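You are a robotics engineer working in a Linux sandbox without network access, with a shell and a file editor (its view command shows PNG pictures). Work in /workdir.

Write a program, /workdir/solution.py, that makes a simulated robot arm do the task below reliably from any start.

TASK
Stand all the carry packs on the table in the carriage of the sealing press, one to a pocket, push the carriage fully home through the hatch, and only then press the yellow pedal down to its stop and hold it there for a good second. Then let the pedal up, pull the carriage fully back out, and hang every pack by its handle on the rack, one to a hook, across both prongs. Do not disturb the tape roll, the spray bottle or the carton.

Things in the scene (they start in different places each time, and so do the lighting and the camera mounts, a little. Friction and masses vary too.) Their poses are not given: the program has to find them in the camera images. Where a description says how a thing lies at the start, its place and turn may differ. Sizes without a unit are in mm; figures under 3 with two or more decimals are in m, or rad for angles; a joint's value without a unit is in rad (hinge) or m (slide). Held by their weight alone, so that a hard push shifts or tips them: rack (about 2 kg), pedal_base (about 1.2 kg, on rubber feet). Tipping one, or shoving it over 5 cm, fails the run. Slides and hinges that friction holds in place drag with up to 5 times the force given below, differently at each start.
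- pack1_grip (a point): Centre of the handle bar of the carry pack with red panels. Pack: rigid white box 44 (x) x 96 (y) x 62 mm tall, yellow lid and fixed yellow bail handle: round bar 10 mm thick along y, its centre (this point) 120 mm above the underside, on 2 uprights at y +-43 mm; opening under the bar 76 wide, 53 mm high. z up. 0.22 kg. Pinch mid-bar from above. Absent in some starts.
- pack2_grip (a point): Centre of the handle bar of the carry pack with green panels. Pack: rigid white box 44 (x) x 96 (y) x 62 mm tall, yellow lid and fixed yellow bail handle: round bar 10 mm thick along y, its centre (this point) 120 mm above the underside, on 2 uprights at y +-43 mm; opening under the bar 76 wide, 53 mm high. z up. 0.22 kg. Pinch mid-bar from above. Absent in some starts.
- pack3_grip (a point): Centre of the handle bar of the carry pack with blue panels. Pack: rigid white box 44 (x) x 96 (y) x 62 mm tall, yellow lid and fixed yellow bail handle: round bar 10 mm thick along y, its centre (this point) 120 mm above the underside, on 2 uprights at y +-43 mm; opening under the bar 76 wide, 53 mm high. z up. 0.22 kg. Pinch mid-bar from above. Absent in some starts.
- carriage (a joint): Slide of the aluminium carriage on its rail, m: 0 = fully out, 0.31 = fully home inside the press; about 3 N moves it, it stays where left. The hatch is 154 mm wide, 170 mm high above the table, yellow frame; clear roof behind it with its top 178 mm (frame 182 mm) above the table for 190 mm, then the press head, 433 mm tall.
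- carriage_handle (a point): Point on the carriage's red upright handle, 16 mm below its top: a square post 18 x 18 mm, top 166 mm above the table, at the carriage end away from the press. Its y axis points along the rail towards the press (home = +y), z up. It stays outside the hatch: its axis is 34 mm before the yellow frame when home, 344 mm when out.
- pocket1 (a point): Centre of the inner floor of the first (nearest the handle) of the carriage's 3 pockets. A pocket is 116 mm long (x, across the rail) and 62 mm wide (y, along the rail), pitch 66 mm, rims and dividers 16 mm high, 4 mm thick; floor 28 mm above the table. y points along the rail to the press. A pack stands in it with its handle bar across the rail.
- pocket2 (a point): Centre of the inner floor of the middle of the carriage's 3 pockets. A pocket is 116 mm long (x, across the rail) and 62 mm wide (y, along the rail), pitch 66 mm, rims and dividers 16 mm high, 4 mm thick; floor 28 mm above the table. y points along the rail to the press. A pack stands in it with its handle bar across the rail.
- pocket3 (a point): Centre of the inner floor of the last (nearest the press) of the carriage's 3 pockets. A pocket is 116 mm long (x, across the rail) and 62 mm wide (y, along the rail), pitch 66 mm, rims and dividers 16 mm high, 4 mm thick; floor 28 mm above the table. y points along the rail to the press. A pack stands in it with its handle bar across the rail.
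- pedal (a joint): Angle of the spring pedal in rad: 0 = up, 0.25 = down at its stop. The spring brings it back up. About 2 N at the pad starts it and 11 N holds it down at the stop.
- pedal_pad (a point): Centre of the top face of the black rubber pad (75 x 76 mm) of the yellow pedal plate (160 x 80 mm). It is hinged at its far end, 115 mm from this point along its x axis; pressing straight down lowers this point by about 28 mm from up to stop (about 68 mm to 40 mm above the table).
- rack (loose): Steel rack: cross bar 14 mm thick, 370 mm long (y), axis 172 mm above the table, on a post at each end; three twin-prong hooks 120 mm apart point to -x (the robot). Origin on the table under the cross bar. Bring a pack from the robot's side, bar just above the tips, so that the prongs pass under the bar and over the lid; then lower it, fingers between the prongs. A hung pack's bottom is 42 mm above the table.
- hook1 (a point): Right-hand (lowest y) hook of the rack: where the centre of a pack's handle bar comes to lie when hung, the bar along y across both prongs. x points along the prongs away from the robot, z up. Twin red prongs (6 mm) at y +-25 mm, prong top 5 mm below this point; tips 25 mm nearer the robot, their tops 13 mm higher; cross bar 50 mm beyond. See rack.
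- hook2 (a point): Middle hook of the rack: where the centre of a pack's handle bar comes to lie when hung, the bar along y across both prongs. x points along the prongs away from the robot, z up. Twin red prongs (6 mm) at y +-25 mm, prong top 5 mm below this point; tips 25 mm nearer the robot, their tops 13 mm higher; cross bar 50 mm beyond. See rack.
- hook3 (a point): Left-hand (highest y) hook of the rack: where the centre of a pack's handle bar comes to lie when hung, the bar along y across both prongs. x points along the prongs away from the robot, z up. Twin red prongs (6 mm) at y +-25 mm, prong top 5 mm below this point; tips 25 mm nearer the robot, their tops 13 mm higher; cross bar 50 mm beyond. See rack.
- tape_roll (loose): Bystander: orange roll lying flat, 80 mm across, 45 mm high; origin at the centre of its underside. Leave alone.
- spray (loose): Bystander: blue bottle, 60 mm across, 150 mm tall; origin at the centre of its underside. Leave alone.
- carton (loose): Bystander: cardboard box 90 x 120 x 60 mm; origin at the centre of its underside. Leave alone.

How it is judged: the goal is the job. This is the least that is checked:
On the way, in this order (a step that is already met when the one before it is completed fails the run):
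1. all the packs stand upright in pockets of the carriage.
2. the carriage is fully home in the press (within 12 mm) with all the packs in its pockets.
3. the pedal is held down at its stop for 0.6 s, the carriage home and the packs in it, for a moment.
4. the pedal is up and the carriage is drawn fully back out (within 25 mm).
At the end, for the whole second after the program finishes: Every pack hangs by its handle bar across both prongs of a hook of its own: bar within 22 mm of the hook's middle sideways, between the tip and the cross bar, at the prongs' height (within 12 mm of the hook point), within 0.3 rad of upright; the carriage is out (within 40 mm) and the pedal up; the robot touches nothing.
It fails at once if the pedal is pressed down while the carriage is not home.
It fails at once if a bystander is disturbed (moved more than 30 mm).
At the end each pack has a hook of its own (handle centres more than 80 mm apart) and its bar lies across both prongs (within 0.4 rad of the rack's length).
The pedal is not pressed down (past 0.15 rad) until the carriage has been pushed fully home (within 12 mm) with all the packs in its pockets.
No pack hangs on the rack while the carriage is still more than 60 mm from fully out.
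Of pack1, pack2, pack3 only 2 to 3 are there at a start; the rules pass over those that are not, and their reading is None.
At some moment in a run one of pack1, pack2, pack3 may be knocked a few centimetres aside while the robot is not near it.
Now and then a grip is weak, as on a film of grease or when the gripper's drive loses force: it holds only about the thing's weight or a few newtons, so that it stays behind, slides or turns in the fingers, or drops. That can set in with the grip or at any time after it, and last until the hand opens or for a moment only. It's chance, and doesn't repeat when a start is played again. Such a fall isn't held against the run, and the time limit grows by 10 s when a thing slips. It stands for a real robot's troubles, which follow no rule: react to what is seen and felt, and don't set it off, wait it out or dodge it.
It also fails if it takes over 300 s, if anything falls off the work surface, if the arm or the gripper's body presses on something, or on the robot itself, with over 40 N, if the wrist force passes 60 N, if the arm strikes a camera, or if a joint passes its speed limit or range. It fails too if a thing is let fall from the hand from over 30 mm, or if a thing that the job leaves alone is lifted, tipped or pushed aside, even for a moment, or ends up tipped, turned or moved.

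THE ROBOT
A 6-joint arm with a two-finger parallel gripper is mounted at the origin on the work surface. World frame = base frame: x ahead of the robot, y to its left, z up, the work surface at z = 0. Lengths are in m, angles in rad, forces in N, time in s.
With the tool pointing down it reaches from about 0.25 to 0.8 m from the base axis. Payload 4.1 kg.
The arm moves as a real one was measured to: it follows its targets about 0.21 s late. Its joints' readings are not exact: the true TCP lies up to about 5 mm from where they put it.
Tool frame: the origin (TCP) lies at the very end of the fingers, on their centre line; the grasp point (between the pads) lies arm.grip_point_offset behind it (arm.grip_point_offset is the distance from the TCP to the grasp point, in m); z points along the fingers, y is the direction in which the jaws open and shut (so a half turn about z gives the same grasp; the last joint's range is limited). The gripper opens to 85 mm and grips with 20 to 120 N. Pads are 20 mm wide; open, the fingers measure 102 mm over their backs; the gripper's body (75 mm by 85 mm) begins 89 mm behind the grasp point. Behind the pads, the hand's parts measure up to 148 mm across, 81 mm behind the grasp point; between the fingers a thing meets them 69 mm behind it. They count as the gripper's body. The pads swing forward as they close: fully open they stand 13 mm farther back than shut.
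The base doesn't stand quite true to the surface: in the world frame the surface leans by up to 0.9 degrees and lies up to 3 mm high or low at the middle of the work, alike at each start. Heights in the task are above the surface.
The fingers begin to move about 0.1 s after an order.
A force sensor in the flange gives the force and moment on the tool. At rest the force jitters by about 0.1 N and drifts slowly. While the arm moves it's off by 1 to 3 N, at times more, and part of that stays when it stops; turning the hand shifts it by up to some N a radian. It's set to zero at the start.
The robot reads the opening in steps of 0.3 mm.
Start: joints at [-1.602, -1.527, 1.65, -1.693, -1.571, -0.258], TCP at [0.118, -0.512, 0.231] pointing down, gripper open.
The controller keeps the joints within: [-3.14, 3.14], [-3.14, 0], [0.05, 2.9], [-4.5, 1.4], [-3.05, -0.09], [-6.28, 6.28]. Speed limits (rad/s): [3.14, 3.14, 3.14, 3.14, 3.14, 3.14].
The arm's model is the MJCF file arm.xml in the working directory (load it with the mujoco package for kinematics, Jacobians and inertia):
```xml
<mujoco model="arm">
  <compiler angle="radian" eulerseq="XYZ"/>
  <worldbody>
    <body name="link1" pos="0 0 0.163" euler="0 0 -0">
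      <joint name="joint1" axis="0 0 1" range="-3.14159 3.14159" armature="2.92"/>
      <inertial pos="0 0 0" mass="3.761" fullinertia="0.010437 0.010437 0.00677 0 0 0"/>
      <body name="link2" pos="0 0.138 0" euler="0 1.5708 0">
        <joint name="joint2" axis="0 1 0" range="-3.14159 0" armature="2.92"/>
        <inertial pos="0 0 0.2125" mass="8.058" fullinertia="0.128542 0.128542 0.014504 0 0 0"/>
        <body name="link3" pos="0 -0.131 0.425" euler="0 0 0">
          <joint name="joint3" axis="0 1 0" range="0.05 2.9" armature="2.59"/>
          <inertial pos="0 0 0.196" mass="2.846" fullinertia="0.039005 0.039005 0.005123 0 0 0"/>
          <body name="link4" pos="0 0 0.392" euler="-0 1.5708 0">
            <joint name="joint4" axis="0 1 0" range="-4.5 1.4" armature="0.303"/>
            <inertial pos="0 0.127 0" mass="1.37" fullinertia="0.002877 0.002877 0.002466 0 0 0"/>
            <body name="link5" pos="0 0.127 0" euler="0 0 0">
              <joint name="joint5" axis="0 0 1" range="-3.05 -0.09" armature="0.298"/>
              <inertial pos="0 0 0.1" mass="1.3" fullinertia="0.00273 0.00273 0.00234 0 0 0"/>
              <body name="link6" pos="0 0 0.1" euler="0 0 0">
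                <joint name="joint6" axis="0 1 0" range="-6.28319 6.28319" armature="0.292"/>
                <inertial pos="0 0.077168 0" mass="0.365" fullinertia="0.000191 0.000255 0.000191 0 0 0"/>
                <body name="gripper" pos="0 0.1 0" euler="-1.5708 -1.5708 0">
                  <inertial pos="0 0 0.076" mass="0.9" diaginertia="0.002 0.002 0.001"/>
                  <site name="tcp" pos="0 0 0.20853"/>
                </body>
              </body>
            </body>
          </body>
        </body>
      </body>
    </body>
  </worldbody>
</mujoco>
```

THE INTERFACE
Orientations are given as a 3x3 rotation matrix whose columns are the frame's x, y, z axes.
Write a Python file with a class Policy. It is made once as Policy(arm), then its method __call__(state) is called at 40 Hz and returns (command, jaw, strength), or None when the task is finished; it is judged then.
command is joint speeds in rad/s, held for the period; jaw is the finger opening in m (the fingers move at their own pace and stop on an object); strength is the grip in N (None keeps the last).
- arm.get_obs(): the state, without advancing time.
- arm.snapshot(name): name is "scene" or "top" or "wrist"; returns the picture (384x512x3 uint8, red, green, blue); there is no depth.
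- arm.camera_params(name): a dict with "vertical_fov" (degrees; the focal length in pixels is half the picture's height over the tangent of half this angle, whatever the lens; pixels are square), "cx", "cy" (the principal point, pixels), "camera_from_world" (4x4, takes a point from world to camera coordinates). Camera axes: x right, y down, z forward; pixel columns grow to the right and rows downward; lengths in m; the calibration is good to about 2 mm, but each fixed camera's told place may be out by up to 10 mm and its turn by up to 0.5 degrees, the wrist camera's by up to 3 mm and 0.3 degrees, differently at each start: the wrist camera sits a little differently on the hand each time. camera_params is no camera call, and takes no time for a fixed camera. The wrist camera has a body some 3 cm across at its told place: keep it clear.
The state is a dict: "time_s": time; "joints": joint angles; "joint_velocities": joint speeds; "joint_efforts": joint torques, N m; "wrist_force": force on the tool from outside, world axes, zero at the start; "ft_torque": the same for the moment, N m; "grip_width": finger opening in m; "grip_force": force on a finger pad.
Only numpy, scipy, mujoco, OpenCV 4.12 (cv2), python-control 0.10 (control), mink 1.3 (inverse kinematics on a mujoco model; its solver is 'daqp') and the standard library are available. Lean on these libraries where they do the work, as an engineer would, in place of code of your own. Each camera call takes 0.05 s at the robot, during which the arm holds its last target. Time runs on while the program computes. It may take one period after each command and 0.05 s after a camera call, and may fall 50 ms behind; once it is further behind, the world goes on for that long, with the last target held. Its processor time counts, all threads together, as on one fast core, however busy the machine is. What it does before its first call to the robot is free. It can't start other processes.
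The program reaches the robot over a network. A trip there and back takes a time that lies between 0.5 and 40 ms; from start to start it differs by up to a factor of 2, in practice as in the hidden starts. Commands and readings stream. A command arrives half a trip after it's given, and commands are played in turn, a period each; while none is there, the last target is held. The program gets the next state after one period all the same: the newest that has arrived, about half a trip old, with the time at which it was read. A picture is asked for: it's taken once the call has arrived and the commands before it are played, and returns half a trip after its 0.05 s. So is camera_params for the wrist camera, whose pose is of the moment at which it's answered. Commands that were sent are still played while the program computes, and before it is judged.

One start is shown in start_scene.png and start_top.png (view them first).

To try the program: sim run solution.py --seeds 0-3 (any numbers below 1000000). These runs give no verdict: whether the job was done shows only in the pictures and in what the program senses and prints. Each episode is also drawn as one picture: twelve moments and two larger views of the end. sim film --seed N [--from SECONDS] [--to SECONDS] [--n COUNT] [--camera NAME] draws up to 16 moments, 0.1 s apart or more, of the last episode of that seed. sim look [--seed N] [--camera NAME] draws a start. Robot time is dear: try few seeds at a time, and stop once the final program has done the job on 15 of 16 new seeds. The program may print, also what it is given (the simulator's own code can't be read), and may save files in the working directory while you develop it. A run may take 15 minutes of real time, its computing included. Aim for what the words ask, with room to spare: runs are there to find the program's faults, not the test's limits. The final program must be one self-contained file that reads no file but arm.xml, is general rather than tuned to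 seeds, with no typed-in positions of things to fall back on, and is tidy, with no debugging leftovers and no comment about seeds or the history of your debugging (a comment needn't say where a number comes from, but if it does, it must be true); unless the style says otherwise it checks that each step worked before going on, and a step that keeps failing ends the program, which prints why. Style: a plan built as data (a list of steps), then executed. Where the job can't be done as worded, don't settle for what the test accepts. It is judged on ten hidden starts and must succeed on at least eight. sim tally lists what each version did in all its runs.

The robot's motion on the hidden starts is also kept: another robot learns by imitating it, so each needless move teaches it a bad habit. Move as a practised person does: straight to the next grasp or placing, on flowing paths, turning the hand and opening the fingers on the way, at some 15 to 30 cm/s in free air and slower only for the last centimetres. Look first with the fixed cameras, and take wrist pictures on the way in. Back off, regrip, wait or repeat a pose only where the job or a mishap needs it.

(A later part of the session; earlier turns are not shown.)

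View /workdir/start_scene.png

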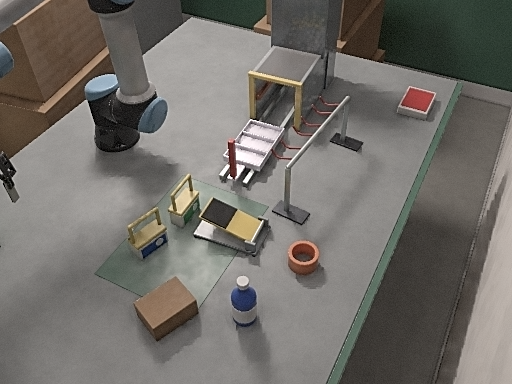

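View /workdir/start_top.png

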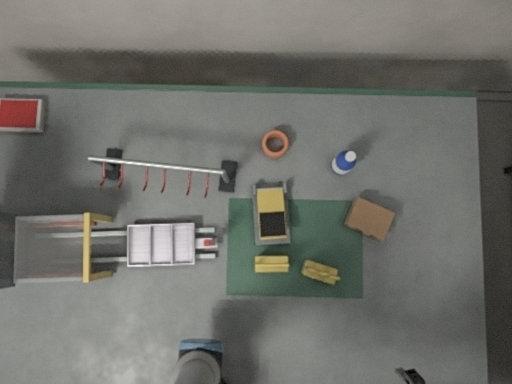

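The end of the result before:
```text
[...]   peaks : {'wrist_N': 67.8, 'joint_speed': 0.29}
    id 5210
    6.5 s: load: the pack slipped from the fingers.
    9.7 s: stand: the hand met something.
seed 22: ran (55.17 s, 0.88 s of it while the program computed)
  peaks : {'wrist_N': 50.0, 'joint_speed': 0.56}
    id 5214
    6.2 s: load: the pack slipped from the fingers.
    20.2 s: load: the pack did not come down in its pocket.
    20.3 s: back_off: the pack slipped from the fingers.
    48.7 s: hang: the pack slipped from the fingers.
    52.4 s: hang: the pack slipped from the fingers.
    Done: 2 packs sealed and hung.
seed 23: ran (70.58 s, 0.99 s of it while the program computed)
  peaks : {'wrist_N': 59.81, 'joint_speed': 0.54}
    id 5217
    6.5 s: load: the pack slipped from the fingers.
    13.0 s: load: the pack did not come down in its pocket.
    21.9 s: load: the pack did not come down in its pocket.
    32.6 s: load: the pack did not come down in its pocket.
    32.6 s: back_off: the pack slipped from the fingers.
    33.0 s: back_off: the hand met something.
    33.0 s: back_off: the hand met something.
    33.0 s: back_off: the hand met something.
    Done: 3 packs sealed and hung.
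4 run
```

```bash
cd /workdir; for i in 5210 5211 5217; do echo == $i; python rd.py $i | grep -v -E "pack ag|route" | head -60; done; python rd.py 5210 8.8 9.9 2; python rd.py 5210 p "range(4,8)"; cp m.png m2.png; python rd.py 5211 p "range(8,24)"
```

View /workdir/m2.png

View /workdir/m.png

```text
== 5210
0.1 pick 0 None
   pic3 held d=[ 0.4 -0.5  6.  -0.   0.  -0. ]
3.8 load 0 2
6.1 DROP
6.5 s: load: the pack slipped from the fingers.
6.5 back_off  None
7.0 find 0 None
   REDISCOVER False lean=0.01 [0.46  0.221 0.072] u=[0.01 0.   1.  ]
   REDISCOVER True lean=1.80 [0.496 0.234 0.062] u=[ 0.07  0.97 -0.23]
8.4 stand 0 None
9.7 s: stand: the hand met something.
9.7 back_off  None
== 5211
0.1 pick 0 None
   pic3 held d=[ 0.5 -0.2  4.3 -0.   0.  -0. ]
3.7 load 0 2
   pic4 held d=[-0.   1.  -4.7  9.1 19.6 -0. ]
   pic4 press ag=0.87 d=[  1.2   1.5   0.    0.   -0.  -11.9]
6.4 DROP
6.8 s: load: the pack slipped from the fingers.
6.8 back_off  None
7.2 find 0 None
   REDISCOVER True lean=0.01 [0.413 0.253 0.03 ] u=[0.01 0.   1.  ]
7.6 pick 1 None
   pic7 held d=[ 0.8  0.4  7.8  0.   0.  -0. ]
11.3 load 1 1
14.2 DROP
   pic8 held d=[ -0.    1.  -27.2  18.1  18.3   0. ]
   pic8 press ag=0.91 d=[ 1.3  1.5  0.   0.  -0.  -0.2]
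14.5 s: load: the hand met something.
14.5 back_off  None
14.7 s: back_off: the pack slipped from the fingers.
14.7 back_off  None
15.1 find 1 None
   REDISCOVER False lean=0.00 [0.404 0.161 0.034] u=[0. 0. 1.]
   REDISCOVER True lean=0.01 [0.389 0.146 0.04 ] u=[-0.01  0.    1.  ]
16.4 pick 1 None
   pic13 held d=[-0.5 -0.2  0.3  0.   0.  -0. ]
18.3 load 1 1
   pic14 held d=[ 0.  -0.4  0.6  5.6 10.2 -0. ]
   pic14 press ag=0.89 d=[-1.6 -1.5  0.   0.  -0.  -3.7]
19.4 DROP
   19.83 feel True to-end=[ 0.2 -0.1  7.3]
20.3 pick 2 None
   pic17 held d=[ 0.4 -0.1  4.4  0.   0.  -0. ]
24.3 load 2 0
27.5 DROP
   pic18 held d=None
   pic18 press ag=0.89 d=[ 2.2  1.2  0.  -0.   0.   5.7]
27.9 s: load: the pack slipped from the fingers.
27.9 back_off  None
28.4 find 2 None
   REDISCOVER True lean=0.01 [0.422 0.189 0.002] u=[0.01 0.   1.  ]
28.7 pick 2 None
   pic21 held d=[-2.3  0.3 24.  -0.  -0.  -0. ]
30.5 load 2 0
   pic22 held d=[ 0.   0.6 24.  -4.1 36.2 -0. ]
   pic22 press ag=0.81 d=[-1.9 -1.  -0.  -0.  -0.  -5.3]
   34.00 feel False to-end=[-0.2  0.   0.1]
34.0 s: load: the pack did not come down in its pocket.
34.0 back_off  None
   pic23 held d=[ 0.   0.3 23.7 -8.3 40.7 -0. ]
34.8 load 2 0
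   pic24 held d=[ 0.   0.  23.2 -7.4 16.2 -0. ]
   pic24 press ag=0.95 d=[-0.   0.   0.   0.  -0.  -0.4]
   36.54 feel False to-end=[-0.2  0.   0.1]
36.5 s: load: the pack did not come down in its pocket.
36.5 back_off  None
   pic25 held d=[ 0.  -0.1 23.6 -7.  16.7  0. ]
37.3 load 2 0
   pic26 held d=[ 0.   0.1 23.4 -7.2 16.8 -0. ]
   pic26 press ag=0.89 d=[-0.1 -0.1  0.   0.   0.  -0.6]
   39.12 feel False to-end=[-0.2 -0.   0.1]
== 5217
0.1 pick 1 None
   pic3 held d=[ 0.1 -0.5  5.   0.   0.  -0. ]
3.7 load 1 2
6.0 DROP
   pic4 held d=None
   pic4 press ag=0.84 d=[-1.2 -1.3  0.   0.  -0.  -7.1]
6.5 s: load: the pack slipped from the fingers.
6.5 back_off  None
6.9 find 1 None
   REDISCOVER False lean=0.01 [0.443 0.182 0.066] u=[0.01 0.   1.  ]
   REDISCOVER False lean=0.01 [0.443 0.182 0.066] u=[0.01 0.   1.  ]
   REDISCOVER True lean=0.21 [0.431 0.144 0.051] u=[ 0.06 -0.2   0.98]
9.5 pick 1 None
   pic13 held d=[-1.1  0.9 -2.1 -0.   0.  -0. ]
11.6 load 1 2
   pic14 held d=[-0.   0.7 -2.   3.3  3.1  0. ]
   pic14 press ag=0.89 d=[-0.4  0.3  0.   0.  -0.  -0.9]
12.8 DROP
   13.03 feel True to-end=[-1.1 -3.9 37.4]
13.0 s: load: the pack did not come down in its pocket.
13.0 back_off  None
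   pic15 held d=[ -0.    1.1 -15.4   3.8  96.1  -0. ]
13.8 load 1 2
   pic16 held d=[ 0.   0.1 -2.8  3.8 -1.5  0. ]
   pic16 press ag=0.95 d=[ 0.4 -0.3  0.   0.  -0.   3.2]
   15.35 feel True to-end=[ 0.   0.1 19.8]
15.9 pick 0 None
   pic19 held d=[ 0.2 -0.8  5.2  0.   0.  -0. ]
19.2 load 0 1
21.7 DROP
   pic20 held d=[-0.   0.7 -2.6  2.7 10.   0. ]
   pic20 press ag=0.84 d=[-0.3  0.1  0.   0.  -0.  -9. ]
   21.93 feel True to-end=[-20.2 -21.3  45.7]
21.9 s: load: the pack did not come down in its pocket.
21.9 back_off  None
   pic21 held d=[ -0.   -0.3 -15.4   5.8  30.4  -0. ]
22.6 load 0 1
   pic22 held d=[-0.   0.4  3.7  2.9 35.4 -0. ]
   pic22 press ag=0.85 d=[-0.3 -0.1  0.   0.  -0.  -0.7]
   24.57 feel True to-end=[-0.  -0.1 27.7]
25.1 pick 2 None
   pic25 held d=[ 0.2 -0.8  6.  -0.   0.  -0. ]
28.7 load 2 0
   pic26 held d=[-0.   0.6 -1.2  2.   6.2  0. ]
   pic26 press ag=0.89 d=[ 0.5 -0.   0.   0.  -0.   0.4]
32.2 DROP
   32.57 feel True to-end=[ 0.   0.1 30.1]
32.6 s: load: the pack did not come down in its pocket.
32.6 back_off  None
32.6 s: back_off: the pack slipped from the fingers.
32.6 back_off  None
33.0 s: back_off: the hand met something.
33.0 back_off  None
33.0 s: back_off: the hand met something.
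33.0 back_off  None
33.0 s: back_off: the hand met something.
33.0 back_off  None
33.3 find 2 None
   REDISCOVER True lean=0.01 [0.45  0.072 0.03 ] u=[0.01 0.   1.  ]
33.6 push  None
8.817 [430.8 227.8 289.5] [449.6 247.7 258.8] [-0.7  0.3 -0.2] [-0.01 -0.01  0.01] 72.9 0.0
8.867 [431.1 228.1 289.2] [455.8 254.3 248.3] [-1.   0.3  0.2] [-0.04  0.02 -0.  ] 65.4 0.0
8.917 [432.1 229.  288. ] [461.8 261.1 237.8] [-1.3 -0.1  1.1] [-0.08  0.04  0.  ] 58.0 0.0
8.967 [433.9 230.8 285.3] [467.5 267.6 226.9] [-1.5 -0.6  1. ] [-0.1   0.07  0.  ] 50.5 0.0
9.017 [436.9 234.  280.6] [472.9 274.4 216.1] [-1.4 -0.2  0.9] [-0.1   0.06  0.02] 42.7 0.0
9.067 [441.1 238.3 273.8] [478.1 281.6 205.3] [-1.3 -0.8  1.1] [-0.09  0.05  0.01] 35.6 0.0
9.117 [446.1 243.7 265.4] [483.  289.3 194.8] [-0.8  0.   0.2] [-0.05  0.02  0.01] 33.9 0.0
9.167 [451.7 249.7 255.9] [487.5 297.7 184.7] [-0.5  1.1  0.6] [-0.02  0.    0.02] 33.9 0.0
9.217 [457.3 256.  245.8] [491.6 306.9 175. ] [-0.5  2.2  0.3] [-0.01 -0.01  0.01] 33.9 0.0
9.267 [463.  262.6 235.4] [495.4 316.7 165.8] [-1.   0.4  1.1] [-0.02 -0.02  0.02] 33.9 0.0
9.317 [468.5 269.4 224.9] [498.8 327.2 157.3] [-0.7  0.7  0.6] [-0.03 -0.04  0.01] 33.9 0.0
9.367 [473.8 276.5 214.4] [501.9 338.3 149.3] [-1.4  0.8 -0.1] [-0.03 -0.03  0.02] 33.9 0.0
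9.417 [478.8 284.  204. ] [504.7 349.7 141.8] [-0.6  0.1 -0.8] [-0.03 -0.04  0.02] 33.9 0.0
9.467 [483.5 292.1 193.8] [505.  351.  135.2] [-0.4  0.3  0.8] [-0.03 -0.02  0.02] 33.9 0.0
9.517 [487.9 300.7 183.9] [505.  351.  128.7] [0.1 0.  0. ] [-0.05 -0.05  0.02] 33.9 0.0
9.567 [491.9 309.9 174.5] [505.  351.  122.2] [-0.2  0.3 -0.1] [-0.03 -0.04  0.01] 33.9 0.0
9.617 [495.6 319.4 165.6] [505.  351.  115.7] [0.  0.8 0.1] [ 0.03 -0.04  0.01] 33.9 0.0
9.667 [498.6 328.4 157.2] [505.  351.  109.2] [-0.2  1.2  0.6] [ 0.08 -0.07  0.01] 33.9 0.0
9.717 [501.  336.2 149.2] [505. 351. 106.] [-0.2  1.4  0.3] [ 0.12 -0.06  0.01] 33.9 0.0
9.767 [502.9 340.4 142.2] [502.  339.4 145.4] [-24.4 -56.8  52.1] [-14.68   6.2    0.24] 33.9 30.5
Traceback (most recent call last):
  File "/workdir/rd.py", line 30, in <module>
    idx=eval(sys.argv[3]) if len(sys.argv)>3 else range(2,len(R['pic']));pics(R,idx,*((1,4) if len(idx)>6 else (1.5,2)))
                                                                         ~~~~^^^^^^^^^^^^^^^^^^^^^^^^^^^^^^^^^^^^^^^^^^^
  File "/workdir/rd.py", line 18, in pics
    im=draw(view(R['pic'][i]),[S.Body([S.Part(*p) for p in l[2]],l[4]) for l in R['loc'] if l[0]==i and (l[1]=='found' or not any(m[0]==i and m[1]=='found' for m in R['loc']))],2)
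                 ~~~~~~~~^^^
IndexError: list index out of range
```

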